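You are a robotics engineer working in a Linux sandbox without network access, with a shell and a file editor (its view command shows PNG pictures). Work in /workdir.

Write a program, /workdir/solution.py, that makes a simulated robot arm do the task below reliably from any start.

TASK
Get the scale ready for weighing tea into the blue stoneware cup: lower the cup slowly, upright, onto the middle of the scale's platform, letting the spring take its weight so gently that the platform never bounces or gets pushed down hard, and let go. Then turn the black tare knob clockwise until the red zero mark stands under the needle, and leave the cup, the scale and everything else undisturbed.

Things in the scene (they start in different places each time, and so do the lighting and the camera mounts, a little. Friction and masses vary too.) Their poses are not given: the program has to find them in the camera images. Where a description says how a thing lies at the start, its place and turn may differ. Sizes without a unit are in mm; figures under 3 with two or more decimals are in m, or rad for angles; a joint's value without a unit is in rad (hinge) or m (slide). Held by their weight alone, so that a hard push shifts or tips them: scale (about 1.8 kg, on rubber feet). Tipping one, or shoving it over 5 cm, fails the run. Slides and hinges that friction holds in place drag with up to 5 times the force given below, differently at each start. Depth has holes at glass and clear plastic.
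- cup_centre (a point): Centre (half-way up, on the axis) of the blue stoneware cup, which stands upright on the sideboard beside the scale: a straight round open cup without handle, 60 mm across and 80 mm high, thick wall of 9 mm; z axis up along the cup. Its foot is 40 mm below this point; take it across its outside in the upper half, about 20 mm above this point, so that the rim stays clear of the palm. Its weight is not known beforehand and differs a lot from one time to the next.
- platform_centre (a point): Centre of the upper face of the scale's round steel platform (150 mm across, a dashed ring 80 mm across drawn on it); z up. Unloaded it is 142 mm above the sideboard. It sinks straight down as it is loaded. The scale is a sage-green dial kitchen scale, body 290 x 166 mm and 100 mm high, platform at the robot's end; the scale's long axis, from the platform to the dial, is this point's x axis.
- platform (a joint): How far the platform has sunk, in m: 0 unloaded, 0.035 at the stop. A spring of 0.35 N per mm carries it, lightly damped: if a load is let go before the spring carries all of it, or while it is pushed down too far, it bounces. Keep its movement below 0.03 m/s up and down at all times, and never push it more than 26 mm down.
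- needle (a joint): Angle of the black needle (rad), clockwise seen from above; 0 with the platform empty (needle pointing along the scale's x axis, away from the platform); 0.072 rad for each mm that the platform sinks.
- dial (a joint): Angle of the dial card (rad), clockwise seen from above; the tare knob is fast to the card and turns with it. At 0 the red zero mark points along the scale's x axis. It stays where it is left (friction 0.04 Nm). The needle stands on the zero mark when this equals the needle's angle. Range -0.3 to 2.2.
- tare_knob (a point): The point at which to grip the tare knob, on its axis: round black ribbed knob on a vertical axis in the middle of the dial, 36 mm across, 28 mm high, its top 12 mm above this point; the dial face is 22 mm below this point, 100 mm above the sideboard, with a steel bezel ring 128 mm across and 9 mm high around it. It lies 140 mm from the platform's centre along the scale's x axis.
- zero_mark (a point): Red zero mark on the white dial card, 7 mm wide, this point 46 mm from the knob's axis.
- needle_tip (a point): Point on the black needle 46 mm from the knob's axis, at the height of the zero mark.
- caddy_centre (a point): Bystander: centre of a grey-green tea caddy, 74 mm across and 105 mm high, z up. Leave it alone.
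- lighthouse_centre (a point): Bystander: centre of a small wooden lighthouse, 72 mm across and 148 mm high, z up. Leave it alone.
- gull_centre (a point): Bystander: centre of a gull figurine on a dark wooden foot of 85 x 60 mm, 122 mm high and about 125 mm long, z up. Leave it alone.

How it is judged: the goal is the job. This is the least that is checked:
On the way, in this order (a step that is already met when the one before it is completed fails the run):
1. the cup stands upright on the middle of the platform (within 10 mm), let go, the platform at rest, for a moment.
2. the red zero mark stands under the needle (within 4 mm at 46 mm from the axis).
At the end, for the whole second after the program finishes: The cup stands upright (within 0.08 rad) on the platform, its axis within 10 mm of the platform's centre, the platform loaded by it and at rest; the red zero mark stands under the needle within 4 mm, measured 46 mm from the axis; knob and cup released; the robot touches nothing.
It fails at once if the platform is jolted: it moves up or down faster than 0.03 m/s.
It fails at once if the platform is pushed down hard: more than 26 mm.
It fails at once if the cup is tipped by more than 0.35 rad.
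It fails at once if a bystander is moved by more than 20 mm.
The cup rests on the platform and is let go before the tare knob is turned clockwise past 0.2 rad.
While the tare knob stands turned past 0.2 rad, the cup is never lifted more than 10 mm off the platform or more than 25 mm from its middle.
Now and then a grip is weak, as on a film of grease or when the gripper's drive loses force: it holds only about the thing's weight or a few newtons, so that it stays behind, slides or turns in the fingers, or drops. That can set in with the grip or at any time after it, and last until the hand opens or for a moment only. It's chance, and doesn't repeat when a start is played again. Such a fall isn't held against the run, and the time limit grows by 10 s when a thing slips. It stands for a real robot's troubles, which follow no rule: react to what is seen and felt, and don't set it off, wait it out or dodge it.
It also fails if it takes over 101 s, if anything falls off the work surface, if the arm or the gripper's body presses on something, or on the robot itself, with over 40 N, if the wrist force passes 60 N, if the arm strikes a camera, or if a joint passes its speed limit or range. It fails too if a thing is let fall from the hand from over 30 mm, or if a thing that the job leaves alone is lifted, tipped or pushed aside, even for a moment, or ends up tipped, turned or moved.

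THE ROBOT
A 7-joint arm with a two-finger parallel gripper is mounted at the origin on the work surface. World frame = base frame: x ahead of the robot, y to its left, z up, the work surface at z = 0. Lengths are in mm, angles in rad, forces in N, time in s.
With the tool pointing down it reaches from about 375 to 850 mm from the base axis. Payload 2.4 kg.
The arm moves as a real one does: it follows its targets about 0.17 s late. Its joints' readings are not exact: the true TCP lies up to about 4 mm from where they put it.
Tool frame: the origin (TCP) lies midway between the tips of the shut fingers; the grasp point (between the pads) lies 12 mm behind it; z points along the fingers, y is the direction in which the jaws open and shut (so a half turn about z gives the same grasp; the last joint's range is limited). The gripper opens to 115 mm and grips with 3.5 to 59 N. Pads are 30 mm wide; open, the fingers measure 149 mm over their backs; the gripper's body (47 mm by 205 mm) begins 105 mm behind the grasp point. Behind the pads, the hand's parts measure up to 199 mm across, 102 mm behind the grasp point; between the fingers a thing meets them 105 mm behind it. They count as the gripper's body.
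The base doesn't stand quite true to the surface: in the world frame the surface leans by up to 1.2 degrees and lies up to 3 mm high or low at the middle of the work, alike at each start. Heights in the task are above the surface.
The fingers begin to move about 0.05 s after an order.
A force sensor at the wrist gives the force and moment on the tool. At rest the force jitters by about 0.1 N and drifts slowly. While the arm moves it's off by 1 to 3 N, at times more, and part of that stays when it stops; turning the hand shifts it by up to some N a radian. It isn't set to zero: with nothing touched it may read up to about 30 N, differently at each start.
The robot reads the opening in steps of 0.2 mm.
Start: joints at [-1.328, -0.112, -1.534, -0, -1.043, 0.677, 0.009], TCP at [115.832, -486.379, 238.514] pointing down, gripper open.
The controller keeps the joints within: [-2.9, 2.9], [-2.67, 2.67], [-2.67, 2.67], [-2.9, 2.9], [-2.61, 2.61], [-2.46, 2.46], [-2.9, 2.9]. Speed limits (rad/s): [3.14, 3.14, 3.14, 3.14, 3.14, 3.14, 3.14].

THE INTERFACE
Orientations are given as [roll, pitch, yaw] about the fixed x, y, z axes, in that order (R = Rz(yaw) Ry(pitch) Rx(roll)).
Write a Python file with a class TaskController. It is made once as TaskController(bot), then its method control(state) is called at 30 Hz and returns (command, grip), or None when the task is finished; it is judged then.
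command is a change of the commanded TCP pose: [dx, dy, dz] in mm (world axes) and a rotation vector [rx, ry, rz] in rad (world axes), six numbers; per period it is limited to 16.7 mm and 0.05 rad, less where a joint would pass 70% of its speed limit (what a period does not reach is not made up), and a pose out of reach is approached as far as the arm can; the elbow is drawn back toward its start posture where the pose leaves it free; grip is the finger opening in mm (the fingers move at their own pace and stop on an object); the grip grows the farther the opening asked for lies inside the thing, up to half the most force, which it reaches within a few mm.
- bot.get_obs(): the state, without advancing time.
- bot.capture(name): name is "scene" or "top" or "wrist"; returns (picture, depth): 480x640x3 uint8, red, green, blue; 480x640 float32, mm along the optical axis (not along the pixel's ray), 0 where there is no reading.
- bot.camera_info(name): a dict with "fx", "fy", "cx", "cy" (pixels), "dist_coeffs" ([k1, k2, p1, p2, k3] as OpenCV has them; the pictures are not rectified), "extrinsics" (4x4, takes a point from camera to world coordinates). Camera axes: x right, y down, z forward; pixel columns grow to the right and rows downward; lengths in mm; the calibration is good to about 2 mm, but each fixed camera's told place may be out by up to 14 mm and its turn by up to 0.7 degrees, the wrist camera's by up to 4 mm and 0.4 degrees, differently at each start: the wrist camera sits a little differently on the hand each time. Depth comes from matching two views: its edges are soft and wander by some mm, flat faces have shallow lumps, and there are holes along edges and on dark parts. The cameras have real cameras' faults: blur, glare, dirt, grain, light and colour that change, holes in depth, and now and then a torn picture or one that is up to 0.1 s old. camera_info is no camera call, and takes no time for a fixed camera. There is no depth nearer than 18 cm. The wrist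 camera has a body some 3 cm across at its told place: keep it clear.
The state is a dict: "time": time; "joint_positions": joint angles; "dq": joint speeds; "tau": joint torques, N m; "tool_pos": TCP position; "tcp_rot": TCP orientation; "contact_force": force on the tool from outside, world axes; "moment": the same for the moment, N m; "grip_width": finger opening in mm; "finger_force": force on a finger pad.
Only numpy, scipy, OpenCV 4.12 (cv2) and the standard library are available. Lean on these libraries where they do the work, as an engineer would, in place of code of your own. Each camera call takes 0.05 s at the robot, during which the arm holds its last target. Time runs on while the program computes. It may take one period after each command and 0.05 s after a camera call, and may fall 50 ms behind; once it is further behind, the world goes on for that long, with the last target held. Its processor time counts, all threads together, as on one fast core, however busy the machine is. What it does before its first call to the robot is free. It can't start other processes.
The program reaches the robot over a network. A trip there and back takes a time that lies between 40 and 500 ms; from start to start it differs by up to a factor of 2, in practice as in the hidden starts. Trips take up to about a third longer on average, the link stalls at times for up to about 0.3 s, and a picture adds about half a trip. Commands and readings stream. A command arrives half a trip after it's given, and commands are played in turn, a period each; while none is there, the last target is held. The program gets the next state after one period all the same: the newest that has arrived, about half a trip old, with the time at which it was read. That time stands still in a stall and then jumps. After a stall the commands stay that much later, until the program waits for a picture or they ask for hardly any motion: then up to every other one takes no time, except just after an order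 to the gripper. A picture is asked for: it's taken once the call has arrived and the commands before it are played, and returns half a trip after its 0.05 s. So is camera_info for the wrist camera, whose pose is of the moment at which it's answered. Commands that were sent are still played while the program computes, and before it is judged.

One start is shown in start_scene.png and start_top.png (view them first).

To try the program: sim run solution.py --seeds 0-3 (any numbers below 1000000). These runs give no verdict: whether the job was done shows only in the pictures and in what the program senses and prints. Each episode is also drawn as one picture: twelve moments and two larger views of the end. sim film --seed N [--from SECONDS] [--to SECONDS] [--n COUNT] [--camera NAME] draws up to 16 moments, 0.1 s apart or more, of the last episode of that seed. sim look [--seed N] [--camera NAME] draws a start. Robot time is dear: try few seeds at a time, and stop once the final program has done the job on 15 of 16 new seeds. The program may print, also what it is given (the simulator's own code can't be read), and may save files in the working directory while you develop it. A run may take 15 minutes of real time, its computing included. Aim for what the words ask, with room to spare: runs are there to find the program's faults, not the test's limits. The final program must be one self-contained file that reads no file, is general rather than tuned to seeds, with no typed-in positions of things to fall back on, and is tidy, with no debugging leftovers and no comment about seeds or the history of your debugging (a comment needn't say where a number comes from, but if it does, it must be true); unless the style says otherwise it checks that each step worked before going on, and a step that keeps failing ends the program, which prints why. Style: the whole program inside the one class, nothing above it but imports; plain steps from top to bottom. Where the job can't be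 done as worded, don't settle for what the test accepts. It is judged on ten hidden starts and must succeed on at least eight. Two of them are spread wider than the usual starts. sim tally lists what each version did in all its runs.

View /workdir/start_scene.png

View /workdir/start_top.png

```bash
cd /workdir; ls -la; sim --help; sim run --help; sim look --help; sim film --help; nproc; python3 -V
```

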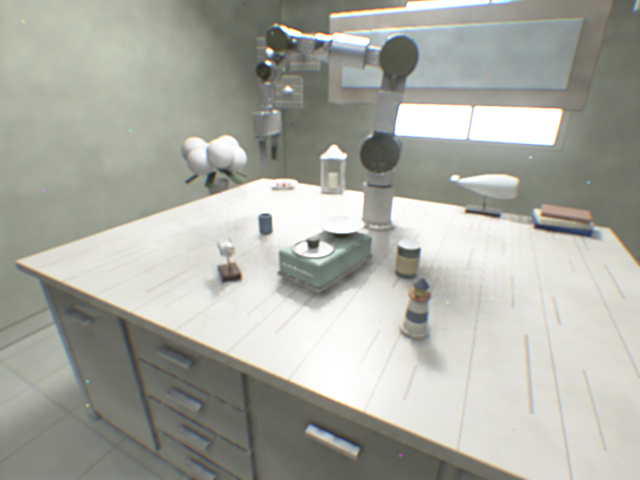

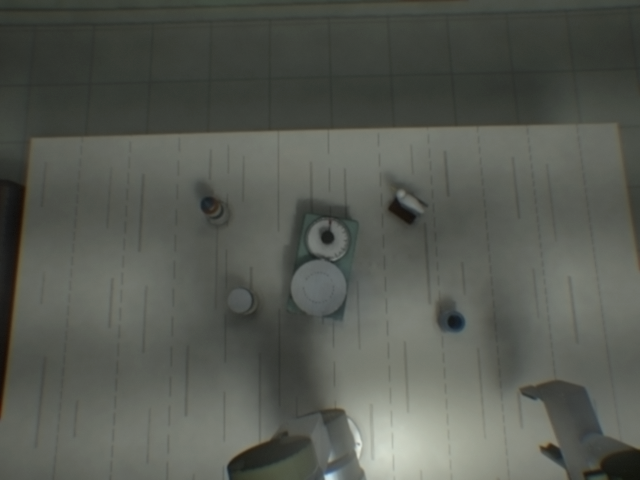

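```text
total 636
drwxr-xr-x  3 agent agent   4096 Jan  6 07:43 .
drwxr-xr-x 23 root  root    4096 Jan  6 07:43 ..
drwxr-xr-x  2 agent agent   4096 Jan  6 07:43 pics
-rw-r--r--  1 agent agent 357484 Jan  1  1970 start_scene.png
-rw-r--r--  1 agent agent 275041 Jan  1  1970 start_top.png
usage: sim [-h] {run,look,film,tally} ...

positional arguments:
  {run,look,film,tally}

options:
  -h, --help            show this help message and exit
usage: sim run [-h] [--seeds SEEDS] [--film] program

positional arguments:
  program

options:
  -h, --help     show this help message and exit
  --seeds SEEDS
  --film
usage: sim look [-h] [--seed SEED] [--camera CAMERA]

options:
  -h, --help       show this help message and exit
  --seed SEED
  --camera CAMERA
usage: sim film [-h] [--seed SEED] [--from START] [--to STOP] [--n N]
                [--camera CAMERA]

options:
  -h, --help       show this help message and exit
  --seed SEED
  --from START
  --to STOP
  --n N
  --camera CAMERA
4
Python 3.13.15
```

```bash
cd /workdir; for s in 1 2 3 4 5 6; do sim look --seed $s --camera top; done; sim look --seed 1 --camera wrist; ls pics; python3 -c "import matplotlib; print(1)"; pip list 2>/dev/null
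```

```text
picture: /workdir/pics/look_1.png
picture: /workdir/pics/look_2.png
picture: /workdir/pics/look_3.png
picture: /workdir/pics/look_4.png
picture: /workdir/pics/look_5.png
picture: /workdir/pics/look_6.png
picture: /workdir/pics/look_7.png
look_1.png
look_2.png
look_3.png
look_4.png
look_5.png
look_6.png
look_7.png
Traceback (most recent call last):
  File "<string>", line 1, in <module>
    import matplotlib; print(1)
    ^^^^^^^^^^^^^^^^^
ModuleNotFoundError: No module named 'matplotlib'
```

```bash
cd /workdir; python3 -c "
import cv2,numpy as np
im=[cv2.imread(f'pics/look_{i}.png') for i in range(1,7)]
print(im[0].shape)
cv2.imwrite('m.png',np.vstack([np.hstack(im[:3]),np.hstack(im[3:])]))"
```

View /workdir/m.png

View /workdir/pics/look_7.png

```text
(480, 640, 3)
```

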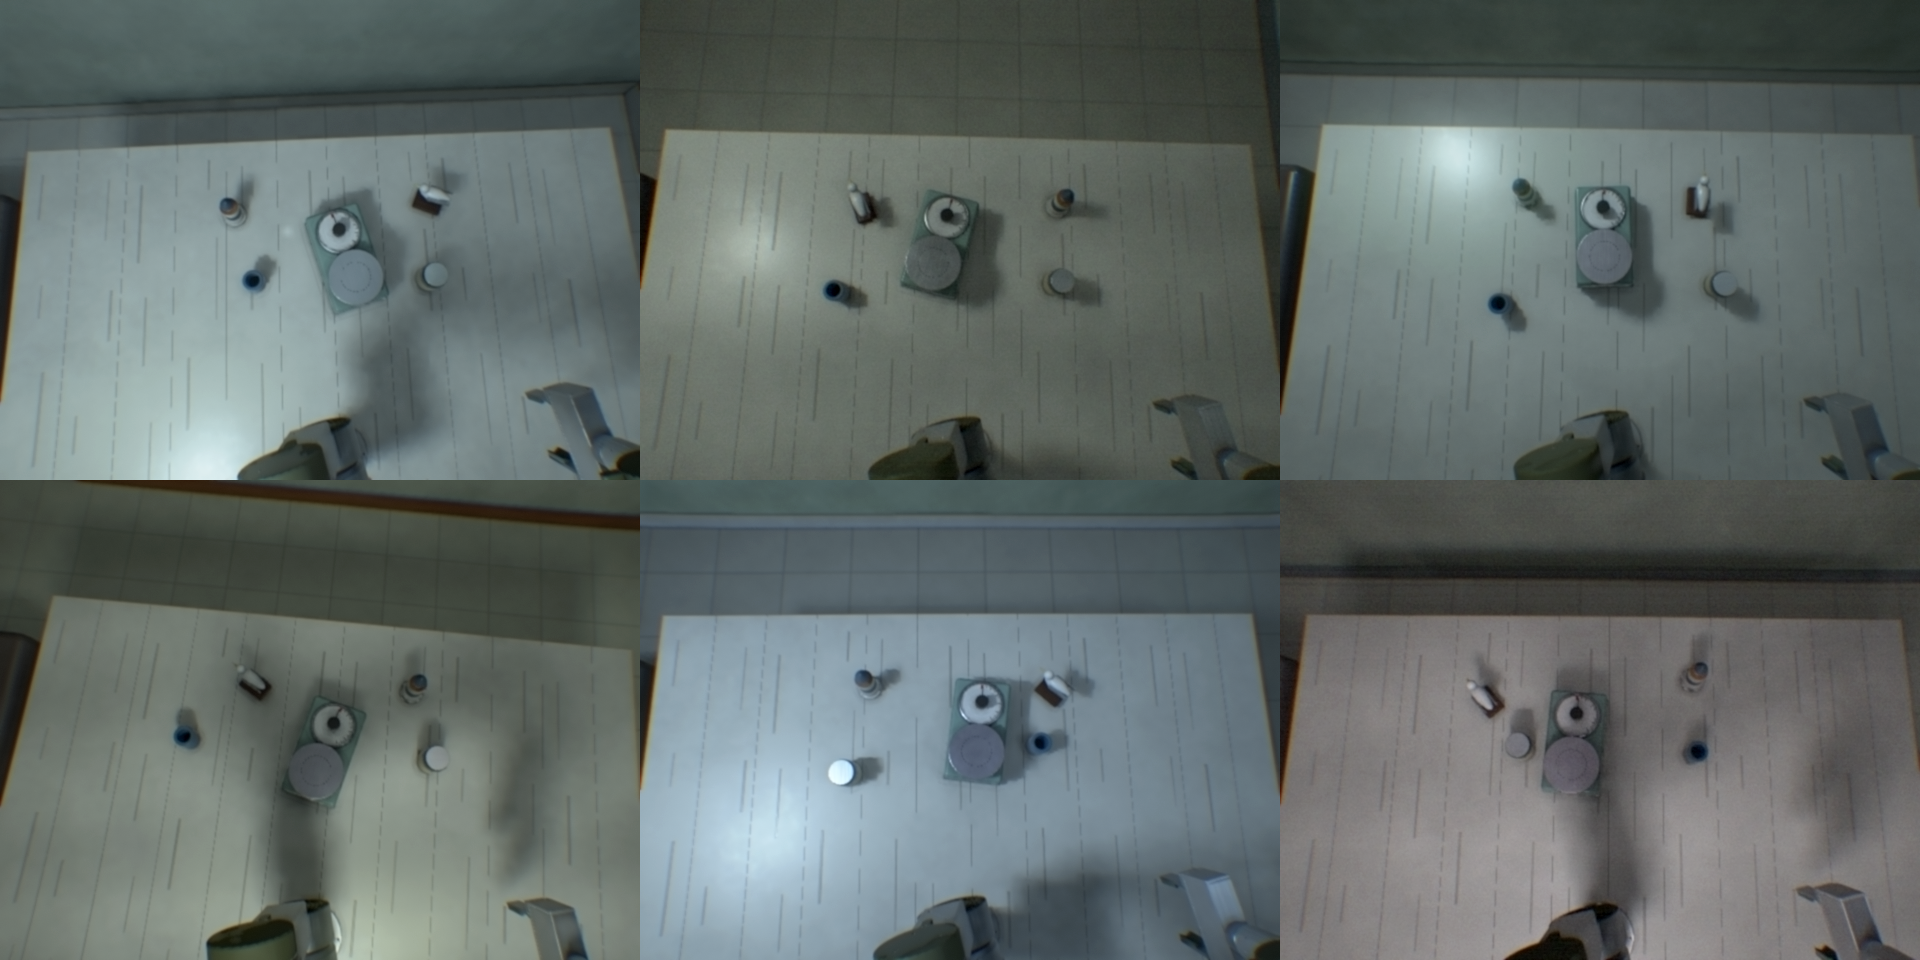

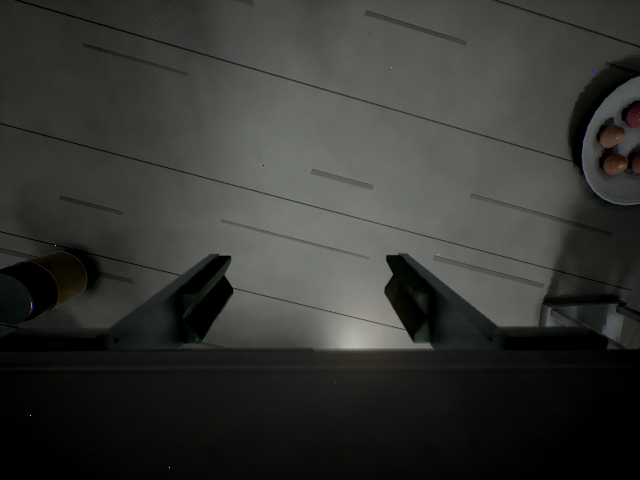

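```bash
cd /workdir; mkdir -p d; cat > probe.py <<'E'
import numpy as np, pickle, time
from scipy.spatial.transform import Rotation as Rot
np.set_printoptions(precision=3,suppress=True,linewidth=150)
class TaskController:
    def __init__(s,bot):
        s.bot=bot; s.g=s.run(); s.rec=[]; s.log=[]
    def control(s,st):
        s.st=st; s.log.append(st)
        return next(s.g,None)
    def cap(s,n):
        t=s.bot.get_obs()['time']
        im,d=s.bot.capture(n); t1=s.bot.get_obs()['time'];ci=s.bot.camera_info(n); o=s.bot.get_obs()
        print(n,t,t1,o['time'])
        s.rec.append((n,im,d,ci,o)); return ci
    def go(s,p,R,n):
        p0,R0=s.p,s.R; rv=(R*R0.inv()).as_rotvec(); u0=0
        for i in range(n):
            u=(i+1)/n; u=u*u*(3-2*u)
            yield list((np.array(p)-p0)*(u-u0))+list(rv*(u-u0)),115
            u0=u
        s.p=np.array(p,float);s.R=R
        for i in range(30): yield [0]*6,115
        print(s.st['time'],s.st['tool_pos'],s.st['tcp_rot'],s.st['joint_positions'],s.st['contact_force'])
    def run(s):
        print(s.st)
        s.p=np.array(s.st['tool_pos']); s.R=Rot.from_euler('xyz',s.st['tcp_rot'])
        for n in ['top','scene','wrist']: ci=s.cap(n); print(ci)
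        E=np.array(ci['extrinsics']); print('cam in tool',s.R.inv().apply(E[:3,3]-s.p), s.R.inv().as_matrix()@E[:3,:3])
        yaw=s.st['tcp_rot'][2]
        D=lambda y:Rot.from_euler('xyz',[np.pi,0,y])
        yield from s.go([350,-350,300],D(yaw+0.6),45); s.cap('wrist')
        yield from s.go([480,0,300],D(yaw+1.33),45); s.cap('wrist')
        yield from s.go([480,0,220],D(yaw+1.33),30); s.cap('wrist')
        yield from s.go([600,0,200],D(yaw+1.33),30); s.cap('wrist')
        pickle.dump((s.rec,s.log),open(f'd/probe_{int(time.time())}.pk','wb'))
E
sim run probe.py --seeds 1; ls d pics
```

```text
seed 1: ran (13.68 s)
  peaks (forces smoothed over 0.04 s; joint_speed as a share of its limit): {'wrist_N': 1.39, 'joint_speed': 0.26}
  printed:
    {'time': 0.0, 'joint_positions': array([-1.328, -0.106, -1.534,  0.001, -1.046,  0.677,  0.009]), 'dq': array([-0.003,  0.   ,  0.004,  0.001,  0.002,  0.001,  0.001]), 'tau': array([ -0.151, -33.535,  48.455,  -1.712,   2.899,   0.079,   0.028]), 'tool_pos': array([ 116.058, -484.472,  235.461]), 'tcp_rot': array([ 3.14 , -0.008,  1.805]), 'contact_force': array([ 1.079, -6.989, -3.156]), 'moment': array([-0.085, -0.009, -0.022]), 'finger_force': 0.0, 'grip_width': 115.27499999999999}
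    top 0.0 0.2417 0.2417
    {'fx': 423.28, 'fy': 423.28, 'cx': 319.5, 'cy': 239.5, 'dist_coeffs': array([-0.05,  0.06,  0.  ,  0.  ,  0.  ]), 'extrinsics': array([[  -0.042,   -0.98 ,    0.196,  349.809],
           [  -0.999,    0.045,    0.014,   14.985],
           [  -0.022,   -0.195,   -0.981, 1266.156],
           [   0.   ,    0.   ,    0.   ,    1.   ]])}
    scene 0.2417 0.5833 0.5833
    {'fx': 334.8571428571429, 'fy': 334.8571428571429, 'cx': 323.7857142857143, 'cy': 239.5, 'dist_coeffs': array([-0.021,  0.   ,  0.   ,  0.   ,  0.   ]), 'extrinsics': array([[  -0.439,    0.37 ,   -0.819, 1357.723],
           [   0.898,    0.198,   -0.392,  401.845],
           [   0.018,   -0.908,   -0.419,  505.802],
           [   0.   ,    0.   ,    0.   ,    1.   ]])}
    wrist 0.5833 0.9167 1.1083
    {'fx': 269.04, 'fy': 288.32, 'cx': 313.41999999999996, 'cy': 237.1, 'dist_coeffs': array([0., 0., 0., 0., 0.]), 'extrinsics': array([[  -0.973,   -0.225,   -0.051,  129.938],
           [  -0.231,    0.947,    0.221, -551.822],
           [  -0.001,    0.227,   -0.974,  427.193],
           [   0.   ,    0.   ,    0.   ,    1.   ]])}
    cam in tool [ -67.14    -1.859 -192.298] [[ 0.001  0.976  0.219]
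     [-1.     0.001  0.   ]
     [-0.    -0.219  0.976]]
    3.6083 [ 349.67  -351.926  303.036] [-3.14   0.008  2.404] [-0.779 -0.126 -1.421 -0.001 -1.072  0.766 -0.042] [ 1.334 -6.212 -3.221]
    wrist 3.6083 3.9583 4.1583
    6.6583 [479.722  -2.072 303.053] [-3.14   0.008  3.134] [ 0.007 -0.17  -1.458 -0.002 -1.092  0.753  0.013] [ 1.23  -5.923 -3.331]
    wrist 6.6583 7.0083 7.2
    9.2 [479.895  -1.959 223.33 ] [-3.14   0.009  3.135] [ 0.007 -0.177 -1.619 -0.002 -1.06   0.631  0.013] [ 1.34  -5.762 -3.164]
    wrist 9.2 9.5417 9.7417
    11.7417 [599.778  -1.139 203.442] [-3.14   0.009  3.136] [ 0.007  0.159 -1.344 -0.002 -0.912  0.717  0.012] [ 1.622 -5.978 -3.043]
    wrist 11.7417 12.0917 12.2833
seed 1 drawn, picture: /workdir/pics/film_1_1.png
1 run
d:
probe_1799221597.pk

pics:
film_1_1.png
look_1.png
look_2.png
look_3.png
look_4.png
look_5.png
look_6.png
look_7.png
```

```bash
cd /workdir; cat > v.py <<'E'
import pickle,cv2,numpy as np,glob
rec,log=pickle.load(open(sorted(glob.glob('d/probe*'))[-1],'rb'))
rows=[]
for n,im,d,ci,o in [rec[i] for i in (0,3,4,5,6)]:
    E=ci['extrinsics'];v,u=np.mgrid[:480,:640]
    P=np.stack([(u-ci['cx'])/ci['fx']*d,(v-ci['cy'])/ci['fy']*d,d],-1)@E[:3,:3].T+E[:3,3]
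    h=cv2.applyColorMap(np.clip((P[...,2]+20)*1.3,0,255).astype('u1'),cv2.COLORMAP_JET);h[d==0]=0
    rows.append(np.vstack([im[...,::-1],h]))
cv2.imwrite('m.png',np.hstack([rows[0],rows[2],rows[4]]))
cv2.imwrite('m2.png',np.hstack([rows[1],rows[3]]))
for s in log[::4]: print(round(s['time'],3),s['tool_pos'].round(2),s['contact_force'].round(2))
E
python3 v.py
```

View /workdir/m.png

```text
0.0 [ 116.06 -484.47  235.46] [ 1.08 -6.99 -3.16]
1.242 [ 116.11 -484.5   235.53] [ 1.18 -6.88 -3.15]
1.375 [ 116.12 -484.5   235.52] [ 1.01 -6.71 -3.2 ]
1.508 [ 116.73 -484.35  235.58] [-0.   -7.29 -3.34]
1.633 [ 125.86 -482.48  240.27] [ 0.03 -6.74 -3.88]
1.767 [ 143.45 -473.66  247.67] [-0.14 -6.43 -2.85]
1.908 [ 167.06 -460.18  254.47] [ 1.59 -6.26 -2.28]
2.042 [ 194.06 -443.44  260.41] [ 0.47 -6.54 -2.61]
2.167 [ 221.65 -425.81  266.24] [ 2.2  -5.73 -4.46]
2.3 [ 252.69 -408.39  275.2 ] [ 3.05 -6.15 -3.06]
2.433 [ 282.35 -391.23  285.93] [ 0.75 -7.88 -2.72]
2.567 [ 308.14 -374.92  293.44] [ 1.88 -5.76 -4.3 ]
2.7 [ 328.61 -361.51  298.89] [ 1.9  -7.03 -2.19]
2.842 [ 343.72 -353.71  302.77] [ 2.46 -6.25 -2.78]
2.975 [ 348.33 -351.69  303.08] [ 1.06 -6.31 -3.4 ]
3.108 [ 348.95 -351.82  303.01] [ 1.41 -6.47 -3.3 ]
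3.242 [ 349.2  -352.01  303.03] [ 1.31 -6.27 -3.05]
3.375 [ 349.42 -351.99  303.02] [ 1.19 -6.31 -3.18]
3.508 [ 349.6  -351.95  303.04] [ 1.13 -6.25 -3.27]
4.183 [ 349.78 -351.89  303.04] [ 1.47 -6.36 -3.21]
4.325 [ 349.78 -351.91  303.06] [ 1.33 -6.32 -3.3 ]
4.458 [ 349.78 -351.9   303.05] [ 1.09 -6.58 -2.97]
4.583 [ 352.49 -349.19  303.07] [ 1.64 -7.82 -2.53]
4.725 [ 358.6  -331.24  303.31] [ 1.56 -7.53 -2.42]
4.858 [ 369.31 -303.17  303.98] [ 1.68 -6.2  -2.89]
4.992 [ 383.29 -266.4   304.43] [ 0.54 -7.49 -1.89]
5.117 [ 398.39 -226.48  304.78] [ 1.24 -7.05 -3.26]
5.258 [ 416.54 -177.95  305.01] [ 1.32 -4.74 -6.02]
5.392 [ 432.38 -133.97  304.86] [ 0.81 -7.33 -5.01]
5.525 [445.19 -90.88 303.86] [ 2.08 -6.12 -2.19]
5.65 [458.85 -55.74 303.54] [ 2.99 -5.34 -4.39]
5.792 [469.87 -24.56 303.19] [ 1.69 -4.75 -3.92]
5.925 [476.09  -7.08 302.95] [ 1.04 -4.26 -4.05]
6.058 [478.48  -2.6  303.03] [ 1.61 -6.03 -3.  ]
6.192 [479.21  -2.32 303.2 ] [ 1.47 -5.82 -3.33]
6.325 [479.49  -2.54 303.16] [ 1.36 -5.97 -3.3 ]
6.458 [479.64  -2.47 303.09] [ 0.96 -5.96 -3.24]
6.583 [479.7   -2.2  303.05] [ 1.28 -6.04 -3.16]
7.267 [479.78  -1.98 303.06] [ 1.54 -5.89 -3.14]
7.4 [479.76  -1.98 303.05] [ 1.62 -5.85 -3.24]
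7.533 [479.81  -1.98 303.06] [ 1.37 -5.88 -3.55]
7.667 [480.52  -2.05 302.18] [ 1.17 -6.91 -1.99]
7.8 [480.03  -2.   290.34] [ 0.57 -6.26 -2.01]
7.933 [479.74  -2.   275.83] [ 1.48 -6.53 -2.55]
8.067 [479.57  -2.   261.03] [ 0.46 -4.46 -3.24]
8.192 [479.52  -1.98 247.15] [ 1.32 -4.96 -3.92]
8.333 [479.42  -1.96 233.64] [ 1.12 -6.14 -3.39]
8.458 [479.38  -1.95 226.2 ] [ 1.47 -5.83 -3.82]
8.592 [479.77  -1.96 223.92] [ 1.4  -5.73 -3.31]
8.733 [480.09  -1.98 223.69] [ 1.54 -5.89 -3.27]
8.867 [480.    -1.97 223.52] [ 1.19 -5.88 -2.9 ]
9.0 [479.93  -1.96 223.41] [ 1.39 -5.94 -2.91]
9.133 [479.91  -1.97 223.36] [ 1.28 -5.76 -3.17]
9.808 [479.87  -1.97 223.31] [ 1.39 -5.89 -3.05]
9.942 [479.87  -1.98 223.32] [ 1.29 -5.73 -3.05]
10.075 [479.87  -1.98 223.31] [ 1.16 -5.92 -2.99]
10.2 [483.99  -1.88 220.97] [ 0.67 -5.67 -2.51]
10.342 [499.8   -1.82 218.85] [ 2.03 -6.76 -2.59]
10.475 [519.63  -1.66 214.95] [ 1.95 -6.37 -3.4 ]
10.6 [541.05  -1.53 210.75] [ 2.89 -5.95 -3.43]
10.742 [564.99  -1.37 205.83] [ 1.72 -5.61 -3.6 ]
10.875 [583.79  -1.26 201.82] [ 1.48 -5.83 -2.91]
11.008 [594.91  -1.19 199.47] [ 1.7 -6.1 -3.7]
11.133 [598.46  -1.13 201.3 ] [ 1.54 -5.68 -3.24]
11.267 [599.69  -1.13 203.06] [ 1.55 -6.01 -3.22]
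11.408 [599.55  -1.12 203.09] [ 1.64 -6.03 -3.66]
11.542 [599.69  -1.13 203.31] [ 1.33 -5.96 -3.19]
11.675 [599.76  -1.13 203.4 ] [ 1.63 -6.28 -3.18]
```

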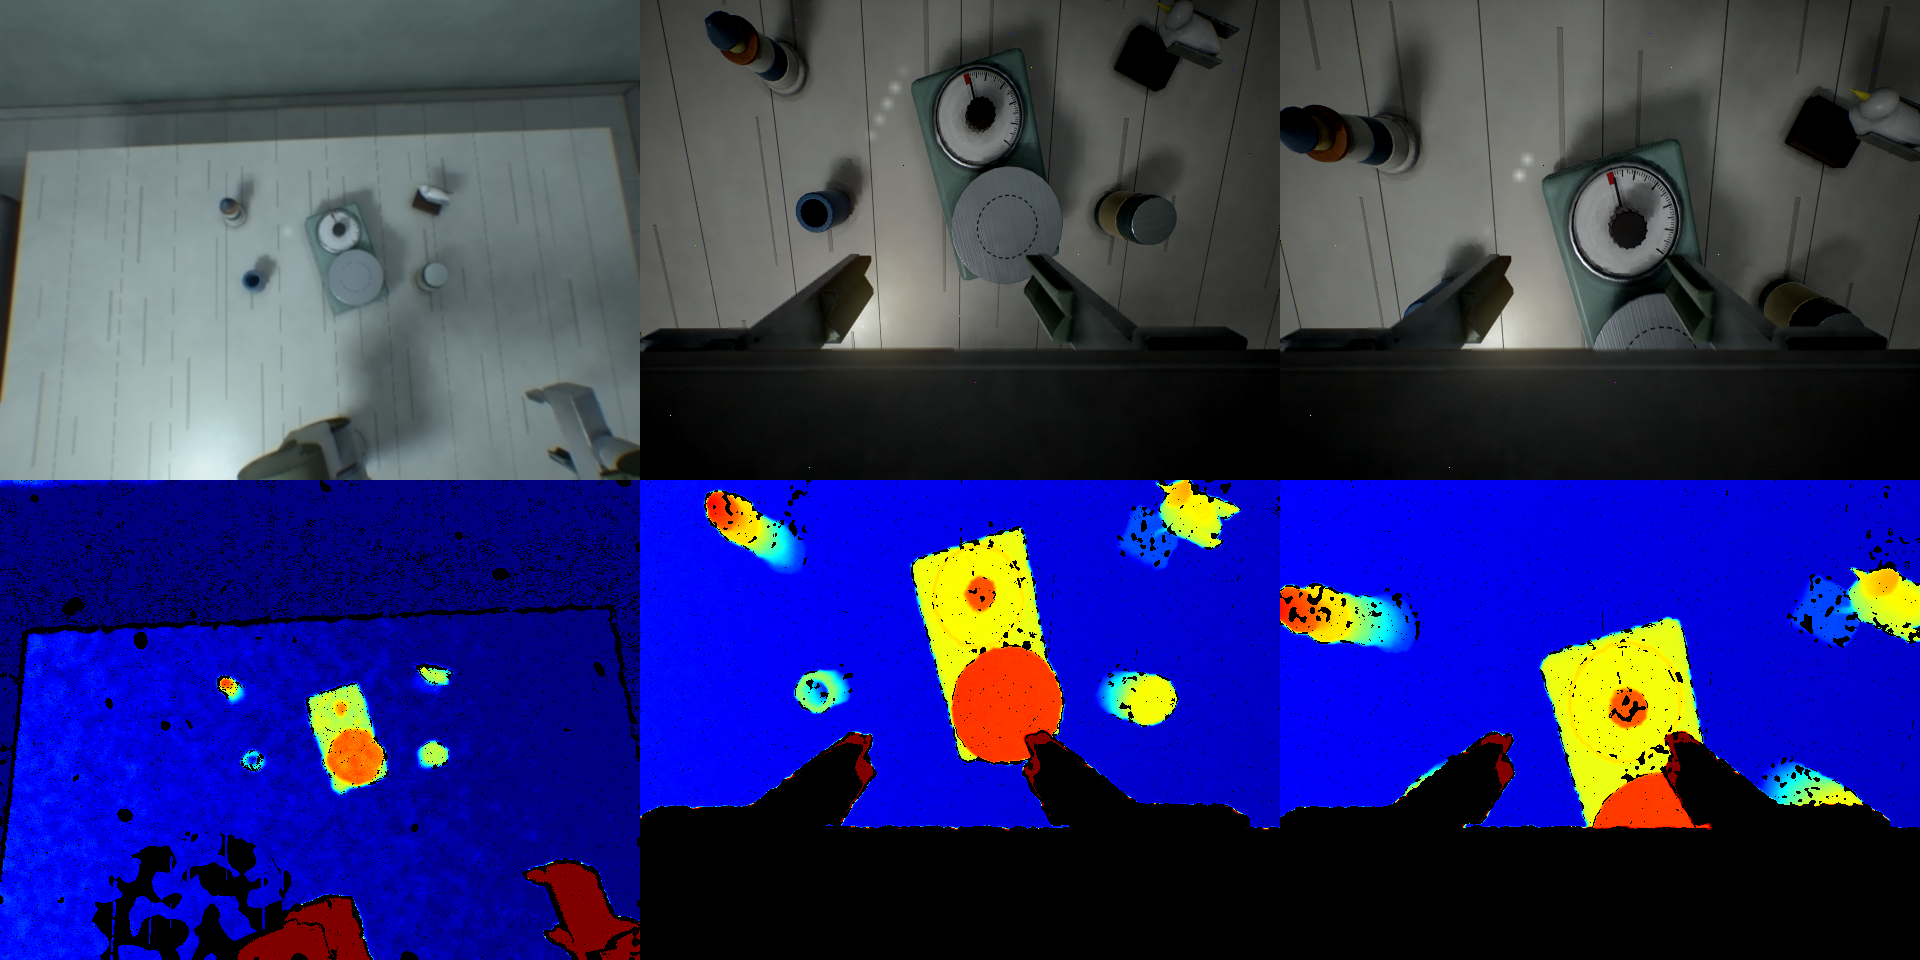

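```bash
cd /workdir; cat > probe2.py <<'E'
import numpy as np, pickle, time
class TaskController:
    def __init__(s,bot): s.bot=bot
    def control(s,st):
        im,d=s.bot.capture('top'); print(s.bot.get_obs()['time'])
        pickle.dump((im,d,s.bot.camera_info('top')),open(f'd/top_{int(d.sum())%100000}.pk','wb'))
E
sim run probe2.py --seeds 2-9 | grep -A0 -E '^    '; cat > v.py <<'E'
import pickle,cv2,numpy as np,glob
from scipy.spatial.transform import Rotation as Rot
np.set_printoptions(precision=3,suppress=True,linewidth=150)
rec,log=pickle.load(open(sorted(glob.glob('d/probe*'))[-1],'rb'))
for n,im,d,ci,o in rec[2:]:
    E=ci['extrinsics'];R=Rot.from_euler('xyz',o['tcp_rot'])
    v,u=np.mgrid[:480,:640]
    P=np.stack([(u-ci['cx'])/ci['fx']*d,(v-ci['cy'])/ci['fy']*d,d],-1)@E[:3,:3].T+E[:3,3]
    Q=P[(d>0)&(abs(P[...,2])<20)]
    for k in range(5):
        A=np.c_[Q[:,0]-500,Q[:,1],np.ones(len(Q))];c=np.linalg.lstsq(A,Q[:,2])[0];r=A@c-Q[:,2];Q=Q[abs(r)<2.5*r.std()]
    h=P[...,2]-(P[...,0]-500)*c[0]-P[...,1]*c[1]-c[2]
    print(R.inv().apply(E[:3,3]-o['tool_pos']),c,r.std(),[np.median(h[(d>0)&(abs(h-z)<6)]) for z in (100,142)])
a=cv2.resize(rec[6][1][130:310,260:440,::-1],None,fx=5,fy=5,interpolation=cv2.INTER_CUBIC)
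b=cv2.resize(rec[5][1][130:310,290:470,::-1],None,fx=5,fy=5,interpolation=cv2.INTER_CUBIC)
cv2.imwrite('m.png',cv2.convertScaleAbs(np.hstack([a,b]),alpha=1.6))
E
python3 v.py
```

View /workdir/m.png

```text
    0.275
--
    0.2083
--
    0.175
--
    0.1833
--
    0.2417
--
    0.2667
--
    0.3083
--
    0.2333
[ -67.126   -1.904 -192.228] [0.004 0.005 0.337] 0.8579643374319286 [np.float64(104.17446972313168), np.float64(144.73690817543778)]
[ -67.127   -1.905 -192.246] [0.005 0.008 0.85 ] 0.9416036068382941 [np.float64(101.45684933577319), np.float64(141.9090763885822)]
[ -67.12    -1.905 -192.225] [0.003 0.011 0.188] 0.9408910991574383 [np.float64(101.70327570326212), np.float64(141.95395936095574)]
[ -67.116   -1.903 -192.23 ] [0.003 0.011 0.007] 0.833668294973002 [np.float64(101.6446178149857), np.float64(141.93793217874398)]
[ -67.119   -1.906 -192.226] [ 0.003  0.011 -0.765] 0.8146485585307459 [np.float64(101.5051683427637), np.float64(141.8895905412781)]
```

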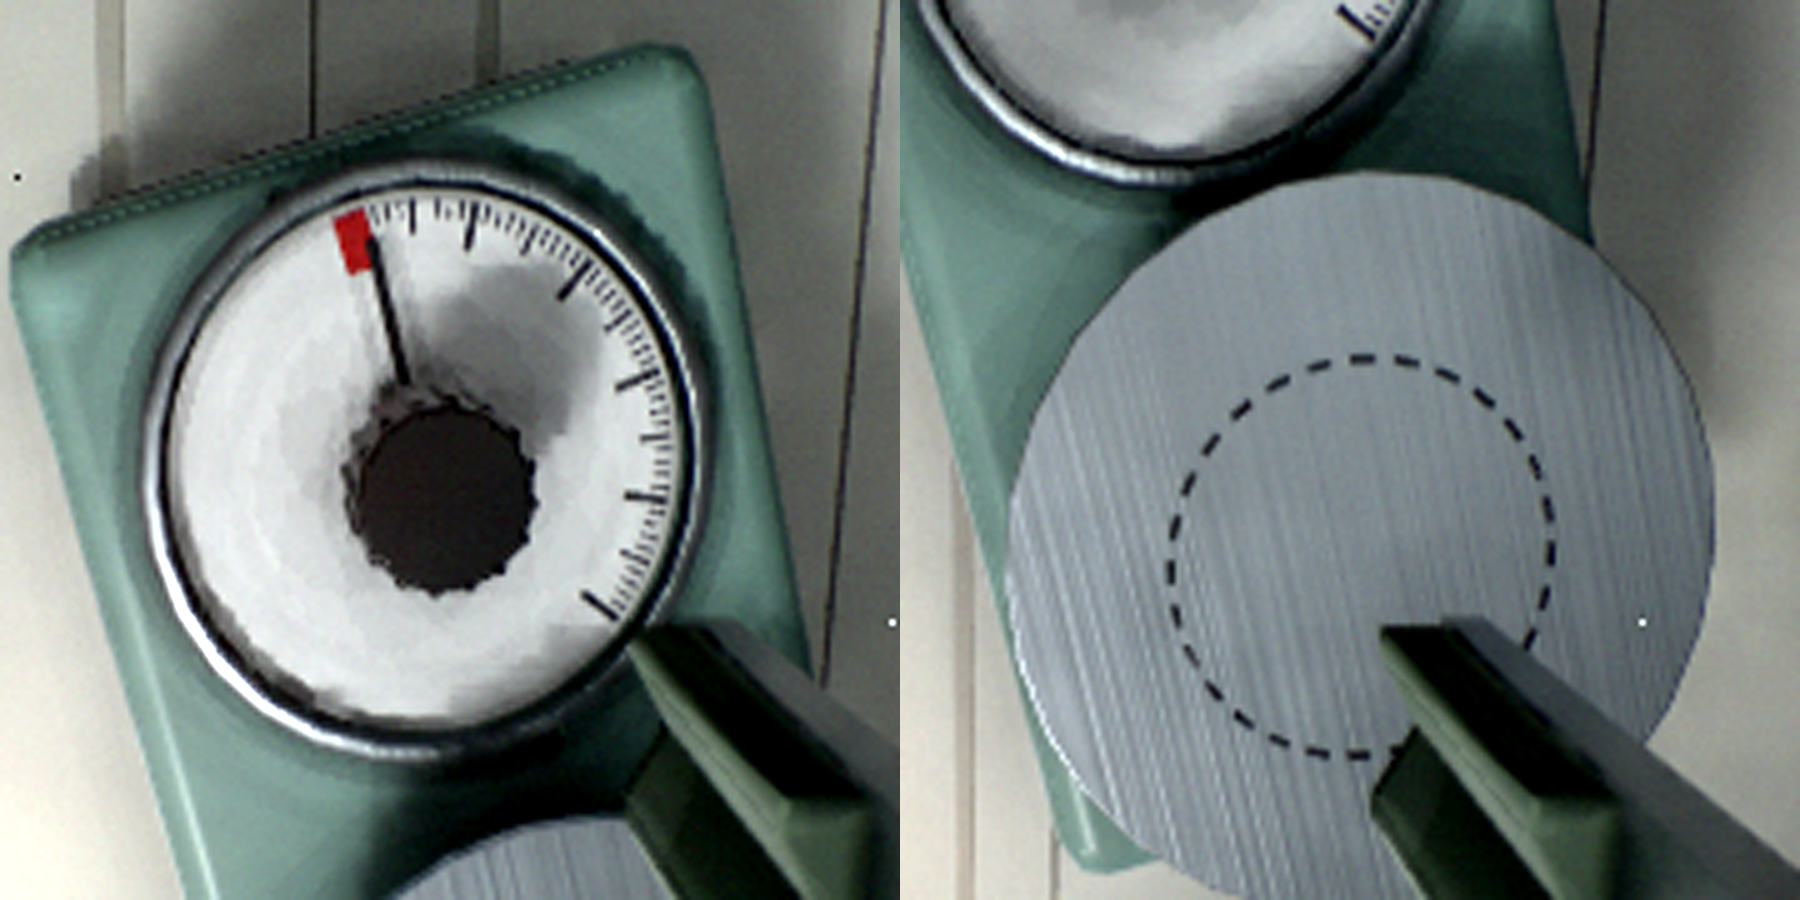

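```bash
cd /workdir; cat > v.py <<'E'
import pickle,cv2,numpy as np,glob
out=[]
for f in sorted(glob.glob('d/top*')):
    im,d,ci=pickle.load(open(f,'rb'))
    E=ci['extrinsics'];v,u=np.mgrid[:480,:640]
    K=np.array([[ci['fx'],0,ci['cx']],[0,ci['fy'],ci['cy']],[0,0,1]])
    xy=cv2.undistortPoints(np.stack([u,v],-1).reshape(-1,1,2).astype('f4'),K,ci['dist_coeffs']).reshape(480,640,2)
    P=(np.dstack([xy,np.ones((480,640))])*d[...,None])@E[:3,:3].T+E[:3,3]
    m=(d>0)&(abs(P[...,2])<40)&(P[...,0]>200)&(np.hypot(P[...,0],P[...,1])<850)
    Q=P[m]
    for k in range(5):
        A=np.c_[Q[:,0]-500,Q[:,1],np.ones(len(Q))];c=np.linalg.lstsq(A,Q[:,2])[0];r=A@c-Q[:,2];Q=Q[abs(r)<2.5*r.std()]
    h=P[...,2]-(P[...,0]-500)*c[0]-P[...,1]*c[1]-c[2]
    print(c,r.std())
    H=cv2.applyColorMap(np.clip((h+20)*1.3,0,255).astype('u1'),cv2.COLORMAP_JET);H[d==0]=0
    w=cv2.GaussianBlur(im,(0,0),1)/np.median(im[m],0)
    b=(w[...,2]-w[...,0])/(w[...,2]+w[...,0]+.1)
    B=cv2.applyColorMap(np.clip(b*500,0,255).astype('u1'),cv2.COLORMAP_JET)
    out.append(np.hstack([x[150:350,140:500] for x in (im[...,::-1],H,B)]))
cv2.imwrite('m.png',np.hstack([np.vstack(out[:4]),np.vstack(out[4:])]))
E
python3 v.py
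```

View /workdir/m.png

```text
[ 1.88005193e-03 -1.09166908e-03  2.49688580e+00] 3.4955486498952277
[5.06606061e-03 1.01678709e-02 1.13253442e+01] 3.6068722470815064
[-4.29890081e-03  9.30993541e-03 -1.57920356e+01] 3.615303311443208
[-4.18289872e-04  8.12922678e-03 -1.04418084e+01] 3.6425860233445255
[ 0.00041411  0.00643342 -0.11505772] 3.6941290787875904
[5.86356227e-06 7.35847595e-03 1.21946978e+00] 3.5212458787711673
[-3.03007811e-03 -2.48317303e-04  8.12625020e+00] 3.6288828418935064
[ 0.00889607  0.00673295 -2.5342926 ] 3.513714299664081
```

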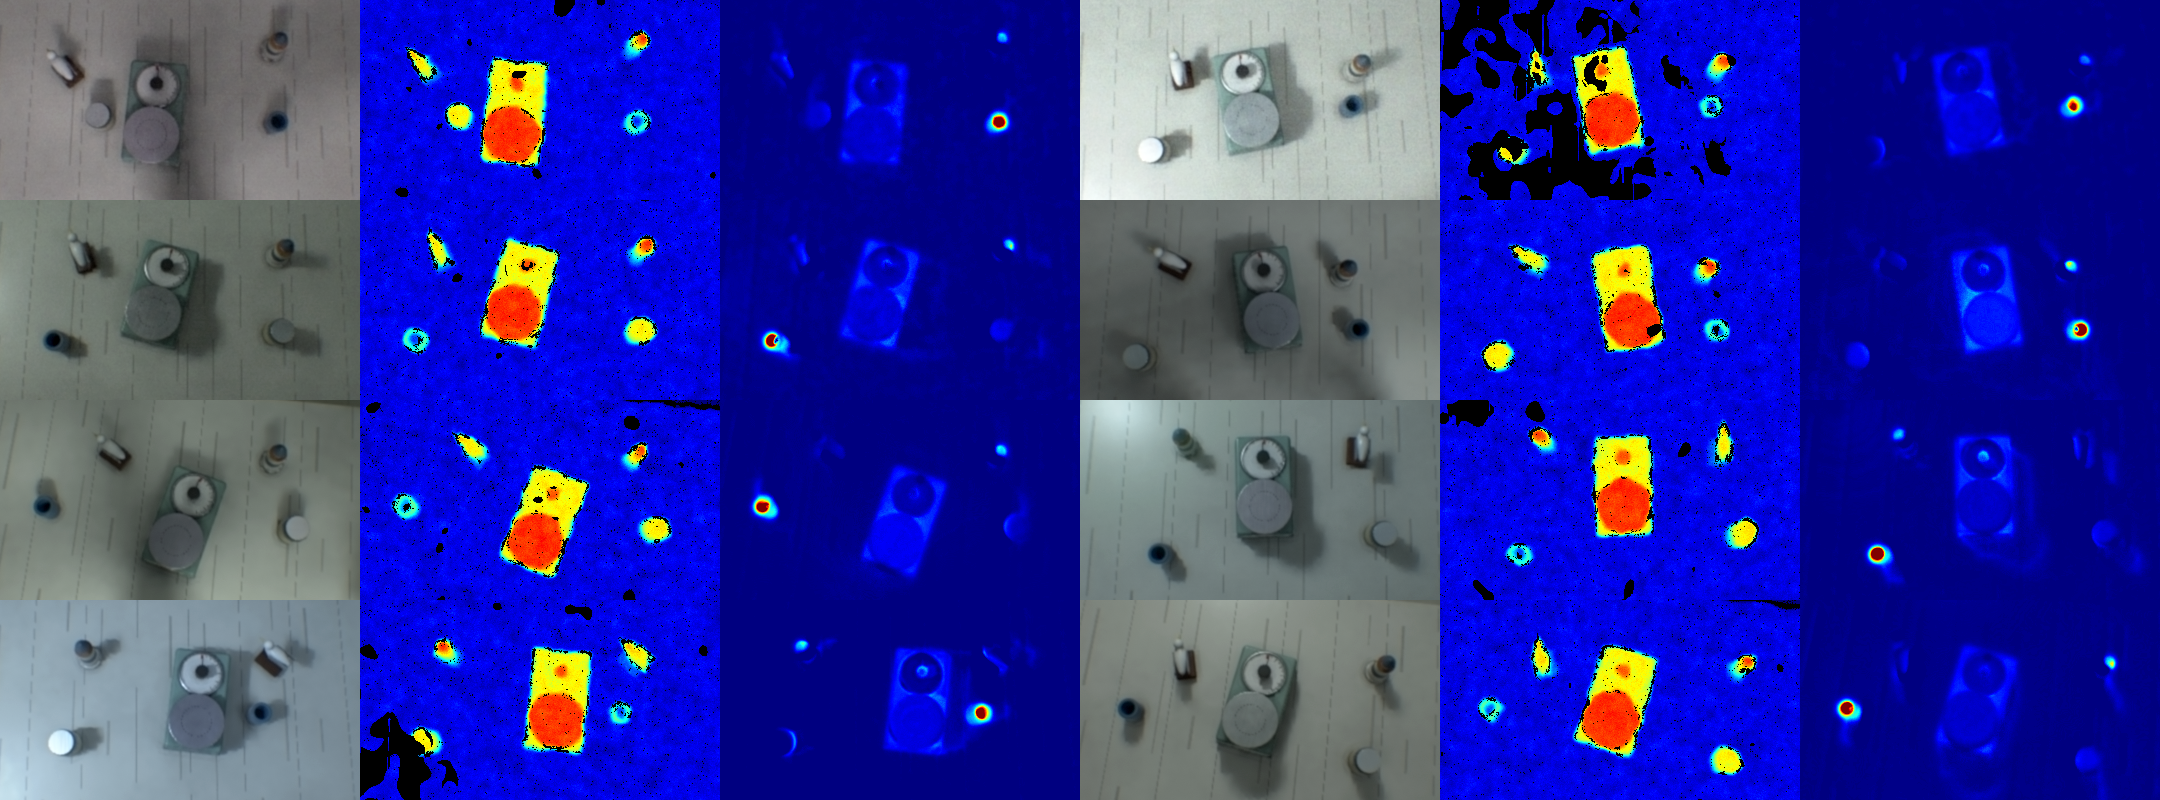

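```bash
cd /workdir; cat > base.py <<'E'
import cv2
import numpy as np
from scipy.optimize import least_squares
from scipy.spatial.transform import Rotation


class TaskController:
    RATE = 30.0
    OPEN = 115.0
    def __init__(self, bot):
        self.bot = bot
        self.grip = self.OPEN
        self.tilt = Rotation.identity()
        self.origin = np.zeros(3)
        self.steps = self.job()

    def control(self, state):
        self.state = state
        command = next(self.steps, None)
        return None if command is None else (command, self.grip)

    def hand(self, heading):
        return Rotation.from_euler("xyz", [np.pi, 0.0, heading + np.pi])

    def pose(self):
        return (self.tilt.inv().apply(self.state["tool_pos"] - self.origin),
                self.tilt.inv() * Rotation.from_euler("xyz", self.state["tcp_rot"]))

    def move(self, xy=None, z=None, heading=None, speed=250.0, spin=1.0):
        p0, r0 = self.pos, self.rot
        p1 = np.r_[p0[:2] if xy is None else xy, p0[2] if z is None else z]
        self.heading = self.heading if heading is None else heading
        turn = (self.hand(self.heading) * r0.inv()).as_rotvec()
        a, b = complex(*p0[:2]), complex(*p1[:2])
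        length = np.linalg.norm(p1 - p0)
        duration = max(1.5 * length / speed, 1.5 * np.linalg.norm(turn) / spin, np.sqrt(6 * length / 700), 0.2)
        for u in np.linspace(0, 1, int(duration * self.RATE) + 2)[1:]:
            u = u * u * (3 - 2 * u)
            c = a * (b / a) ** u
            p, r = np.array([c.real, c.imag, p0[2] + u * (p1[2] - p0[2])]), Rotation.from_rotvec(u * turn) * r0
            command = np.r_[self.tilt.apply(p - self.pos), self.tilt.apply((r * self.rot.inv()).as_rotvec())]
            self.pos, self.rot = p, r
            yield command

    def hold(self, seconds):
        states = []
        for _ in range(round(seconds * self.RATE)):
            yield np.zeros(6)
            states.append(self.state)
        return states

    def settle(self):
        yield from self.hold(0.3)
        self.bot.camera_info("wrist")
        yield from self.hold(0.25)

    def look(self, name="wrist"):
        picture, depth = self.bot.capture(name)
        self.state = self.bot.get_obs()
        info = self.lenses[name]
        if name == "wrist":
            pos, rot = self.pose()
            pos, rot = pos + rot.apply(self.mount_pos), rot * self.mount_rot
        else:
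            pos, rot = info["extrinsics"][:3, 3], Rotation.from_matrix(info["extrinsics"][:3, :3])
        matrix = np.array([[info["fx"], 0, info["cx"]], [0, info["fy"], info["cy"]], [0, 0, 1]])
        return dict(rgb=picture.astype(np.float32), depth=depth, pos=pos, rot=rot, matrix=matrix, dist=np.asarray(info["dist_coeffs"], float))

    def cloud(self, view, step=2):
        v, u = np.nonzero(view["depth"][::step, ::step])
        v, u = v * step, u * step
        rays = cv2.undistortPoints(np.c_[u, v].astype(np.float32)[:, None], view["matrix"], view["dist"])[:, 0]
        return view["rot"].apply(np.c_[rays, np.ones(len(u))] * view["depth"][v, u, None]) + view["pos"]

    def fit_surface(self, points):
        reach = np.hypot(points[:, 0], points[:, 1])
        points = points[(abs(points[:, 2]) < 45) & (points[:, 0] > 150) & (reach < 850)]
        terms = np.c_[points[:, :2], np.ones(len(points))]
        keep = np.ones(len(points), bool)
        for _ in range(6):
            plane = np.linalg.lstsq(terms[keep], points[keep, 2], rcond=None)[0]
            error = abs(terms @ plane - points[:, 2])
            keep = error < 3.5 * np.median(error)
        return plane

    def sample(self, view, image, xy, z):
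        points = np.concatenate([xy, np.full(xy.shape[:-1] + (1,), z)], -1).reshape(-1, 3)
        local = view["rot"].inv().apply(points - view["pos"])
        pixels = cv2.projectPoints(local, np.zeros(3), np.zeros(3), view["matrix"], view["dist"])[0]
        return cv2.remap(image, pixels.reshape(xy.shape).astype(np.float32), None, cv2.INTER_LINEAR, borderMode=cv2.BORDER_REPLICATE)

    def grid(self, centre, span, cell):
        ticks = np.arange(-span, span + cell / 2, cell)
        return np.stack(np.meshgrid(ticks, ticks, indexing="ij"), -1) + centre

    def polar(self, centre, angles, radii):
        return centre + np.c_[np.cos(angles), np.sin(angles)][:, None] * radii[:, None]

    def unit(self, angle):
        return np.array([np.cos(angle), np.sin(angle)])

    def blueness(self, view):
        rgb = cv2.GaussianBlur(view["rgb"], (0, 0), 1.0)
        rgb = rgb / np.median(rgb[140:340:4, ::4].reshape(-1, 3), axis=0).astype(np.float32)
        return (rgb[..., 2] - rgb[..., 0]) / (rgb[..., 2] + rgb[..., 0] + 0.1)

    def search(self, view, image, guess, z, span, band, around, cell=2.0):
        xy = self.grid(guess, span + around[1], cell)
        r = np.linalg.norm(self.grid(0, around[1], cell), axis=-1)
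        inner, outer = ((r >= lo) & (r <= hi) for lo, hi in (band, around))
        kernel = (inner / inner.sum() - outer / outer.sum()).astype(np.float32)
        score = cv2.matchTemplate(self.sample(view, image, xy, z), kernel, cv2.TM_CCORR)
        i, j = np.unravel_index(score.argmax(), score.shape)
        return xy[i + len(r) // 2, j + len(r) // 2], score.max()

    def find_scale(self, view):
        points = self.cloud(view)
        height = points[:, 2] - np.c_[points[:, :2], np.ones(len(points))] @ self.fit_surface(points)
        cell = 8.0
        edges = np.arange(-1000, 1001, cell)
        count = lambda m: np.histogram2d(points[m, 0], points[m, 1], [edges, edges])[0]
        evidence = np.sign(count((height > 80) & (height < 160)) - count(height < 40)).astype(np.float32)
        xy = self.grid(0, 192, cell)
        best = (0,)
        for angle in np.radians(np.arange(-90, 90, 3)):
            along, across = abs(xy @ self.unit(angle)), abs(xy @ self.unit(angle + np.pi / 2))
            body, margin = (along < 145) & (across < 83), (along < 165) & (across < 103)
            score = cv2.filter2D(evidence, -1, (2.0 * body - margin).astype(np.float32))
            i, j = np.unravel_index(score.argmax(), score.shape)
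            best = max(best, (score.max() / margin.sum(), edges[i] + cell / 2, edges[j] + cell / 2, angle))
        return best
E
cat > exp1.py <<'E'
    def job(self):
        import pickle
        self.lenses = {n: self.bot.camera_info(n) for n in ("top", "wrist")}
        self.pos, self.rot = self.pose(); self.heading = 0
        E = self.lenses["wrist"]["extrinsics"]
        self.mount_pos = self.rot.inv().apply(E[:3, 3] - self.pos); self.mount_rot = self.rot.inv() * Rotation.from_matrix(E[:3, :3])
        V = {}; self.LOG=[]
        top = self.look("top")
        sc, x, y, ax = self.find_scale(top)
        plat = np.array([x, y]) - 65 * self.unit(ax)
        cup, s = self.search(top, self.blueness(top), np.array([500., 0]), 70, 560, (0, 28), (40, 60), cell=5)
        print(sc, plat, ax, cup, s)
        yield from self.move(plat, 225, ax, speed=400); yield from self.settle()
        v = self.look(); pl = self.fit_surface(self.cloud(v)); print(pl)
        self.tilt = Rotation.align_vectors([[-pl[0], -pl[1], 1]], [[0, 0, 1]])[0]; self.origin = np.array([0, 0, pl[2]])
        self.pos, self.rot = self.pose()
        for k, d in enumerate((0.8, -0.8, 0)):
            yield from self.move(plat, 220, ax + d); yield from self.settle()
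            v = V[f'plat{k}'] = self.look()
            g = cv2.morphologyEx(np.log(v['rgb'].mean(2) + 5), cv2.MORPH_BLACKHAT, np.ones((5, 5)))
            p, s = self.search(v, g, plat, 142, 40, (39, 41), (43, 47), cell=1); print(p, s, self.pose()[0], self.pos)
        plat = p
        yield from self.move(cup, 200, ax); yield from self.move(cup, 150); yield from self.settle()
        v = V['cup'] = self.look()
        cup, s = self.search(v, self.blueness(v), cup, 80, 50, (0, 30), (34, 42), cell=1); print(cup, s)
        self.grip = 85
        yield from self.move(cup); yield from self.move(z=48, speed=120); yield from self.settle()
        def F(tag, t=0.8):
            st = yield from self.hold(t); f = np.array([s['contact_force'] for s in st])
            print(tag, round(self.state['time'], 2), f.mean(0).round(3), f[:, 2].std().round(3), self.pose()[0].round(2), self.pos.round(2), self.state['grip_width'], round(self.state['finger_force'], 2))
            return f[:, 2].mean()
        yield from F('down')
        yield from self.move(z=56, speed=12); yield from self.settle(); yield from F('up')
        yield from self.move(z=48, speed=12); yield from self.settle(); f0 = yield from F('down')
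        V['around'] = self.look()
        for g in np.linspace(66, 52, 30):
            self.grip = g; yield np.zeros(6)
        yield from self.settle(); yield from F('closed'); V['closed'] = self.look()
        yield from self.move(z=56, speed=12); yield from self.settle(); f1 = yield from F('lift')
        yield from self.move(z=53, speed=12); yield from self.settle(); f2 = yield from F('lift down')
        V['lifted'] = self.look()
        yield from self.move(z=220, speed=150); yield from self.move(plat, speed=200); yield from self.move(z=196, speed=30)
        yield from self.settle(); yield from F('above'); V['above'] = self.look()
        W = f0 - (f1 + f2) / 2; print('W', W, W / .35)
        for k, z in enumerate(np.linspace(196, 190 - W / .35, 5)[1:]):
            yield from self.move(z=z, speed=6); yield from self.settle(); yield from F('low'); V[f'low{k}'] = self.look()
        for g in np.arange(55, 61, 0.02):
            self.grip = g; yield np.zeros(6)
        self.grip = 90
        yield from self.settle(); yield from F('released'); V['rel'] = self.look()
        yield from self.move(z=250, speed=100); yield from self.move(plat + 140 * self.unit(ax)); self.grip = 115
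        yield from self.move(z=190); yield from self.settle(); V['dial'] = self.look()
        self.V = V; self.extra = (plat, ax, cup)
E
cat > tail1.py <<'E'

import pickle
_Base = TaskController
class TaskController(_Base):
    def control(self, state):
        r = super().control(state)
        if not hasattr(self, 'L'): self.L = []
        self.L.append((state, self.grip, self.pos.copy()))
        if r is None or len(self.L)%300==0: pickle.dump((getattr(self,'V',None), getattr(self,'extra',None), self.L), open('d/exp.pk', 'wb'))
        return r
E
cat base.py exp1.py tail1.py > dev.py; sim run dev.py --seeds 1
```

```text
seed 1: stopped at 67.90 s: the program stopped with an error, or used up its computing time (67.9 s, 0.34 s of it while the program computed)
  peaks (forces smoothed over 0.04 s; joint_speed as a share of its limit): {'wrist_N': 5.2, 'joint_speed': 0.31}
  printed:
    Traceback (most recent call last):
      File "/workdir/dev.py", line 193, in control
        if r is None or len(self.L)%300==0: pickle.dump((getattr(self,'V',None), getattr(self,'extra',None), self.L), open('d/exp.pk', 'wb'))
                                            ~~~~~~~~~~~^^^^^^^^^^^^^^^^^^^^^^^^^^^^^^^^^^^^^^^^^^^^^^^^^^^^^^^^^^^^^^^^^^^^^^^^^^^^^^^^^^^^^^
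    OSError: [Errno 27] File too large
    0.786453433678269 [477.21482129 -60.82323793] 0.2617993877991494 [480. 225.] 0.29492125
    [ 0.00309521  0.01026549 -1.35103473]
    [481.21482129 -77.82323793] 0.5401097 [477.20214798 -60.64795122 220.00977627] [477.21482129 -60.82323793 220.        ]
    [483.21482129 -73.82323793] 0.3683733 [477.19114519 -60.65794086 219.50020987] [477.21482129 -60.82323793 220.        ]
    [481.21482129 -75.82323793] 0.45691457 [477.20654343 -60.47042451 219.49850659] [477.21482129 -60.82323793 220.        ]
    [491. 214.] 0.2773197
    down 19.28 [ 1.369 -5.945 -3.102] 0.141 [490.99 214.14  47.91] [491. 214.  48.] 85.06499999999998 0.0
    up 21.89 [ 1.452 -5.929 -3.131] 0.104 [490.91 214.41  55.96] [491. 214.  56.] 85.06499999999998 0.0
    down 24.49 [ 1.488 -5.563 -2.979] 0.104 [490.94 214.34  47.96] [491. 214.  48.] 85.06499999999998 0.0
    closed 27.43 [ 1.773 -6.196 -3.278] 0.157 [491.15 213.78  47.96] [491. 214.  48.] 59.943 29.5
    lift 30.36 [ 1.499 -5.532 -6.994] 0.11 [490.98 214.26  55.96] [491. 214.  56.] 59.943 29.5
    lift down 32.33 [ 1.221 -5.721 -6.833] 0.147 [490.89 214.38  52.96] [491. 214.  53.] 59.943 29.5
    above 39.38 [ 1.567 -5.698 -6.815] 0.13 [481.19 -75.68 195.96] [481.21 -75.82 196.  ] 59.943 29.5
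    W 3.9342917084348348 11.240833452670957
    low 42.4 [ 1.485 -5.649 -6.604] 0.088 [481.21 -75.73 191.67] [481.21 -75.82 191.69] 59.943 29.5
    low 45.43 [ 1.438 -6.04  -5.397] 0.113 [481.28 -75.65 187.36] [481.21 -75.82 187.38] 59.943 29.5
    low 48.45 [ 1.006 -5.719 -3.854] 0.11 [481.2  -75.6  183.03] [481.21 -75.82 183.07] 59.943 29.5
    low 51.48 [ 0.503 -5.616 -2.045] 0.126 [481.21 -75.6  178.72] [481.21 -75.82 178.76] 59.943 29.5
    released 63.41 [ 1.592 -5.898 -3.053] 0.104 [482.13 -75.81 178.8 ] [481.21 -75.82 178.76] 89.99399999999999 0.0
seed 1 drawn, picture: /workdir/pics/film_10_1.png
1 run
```

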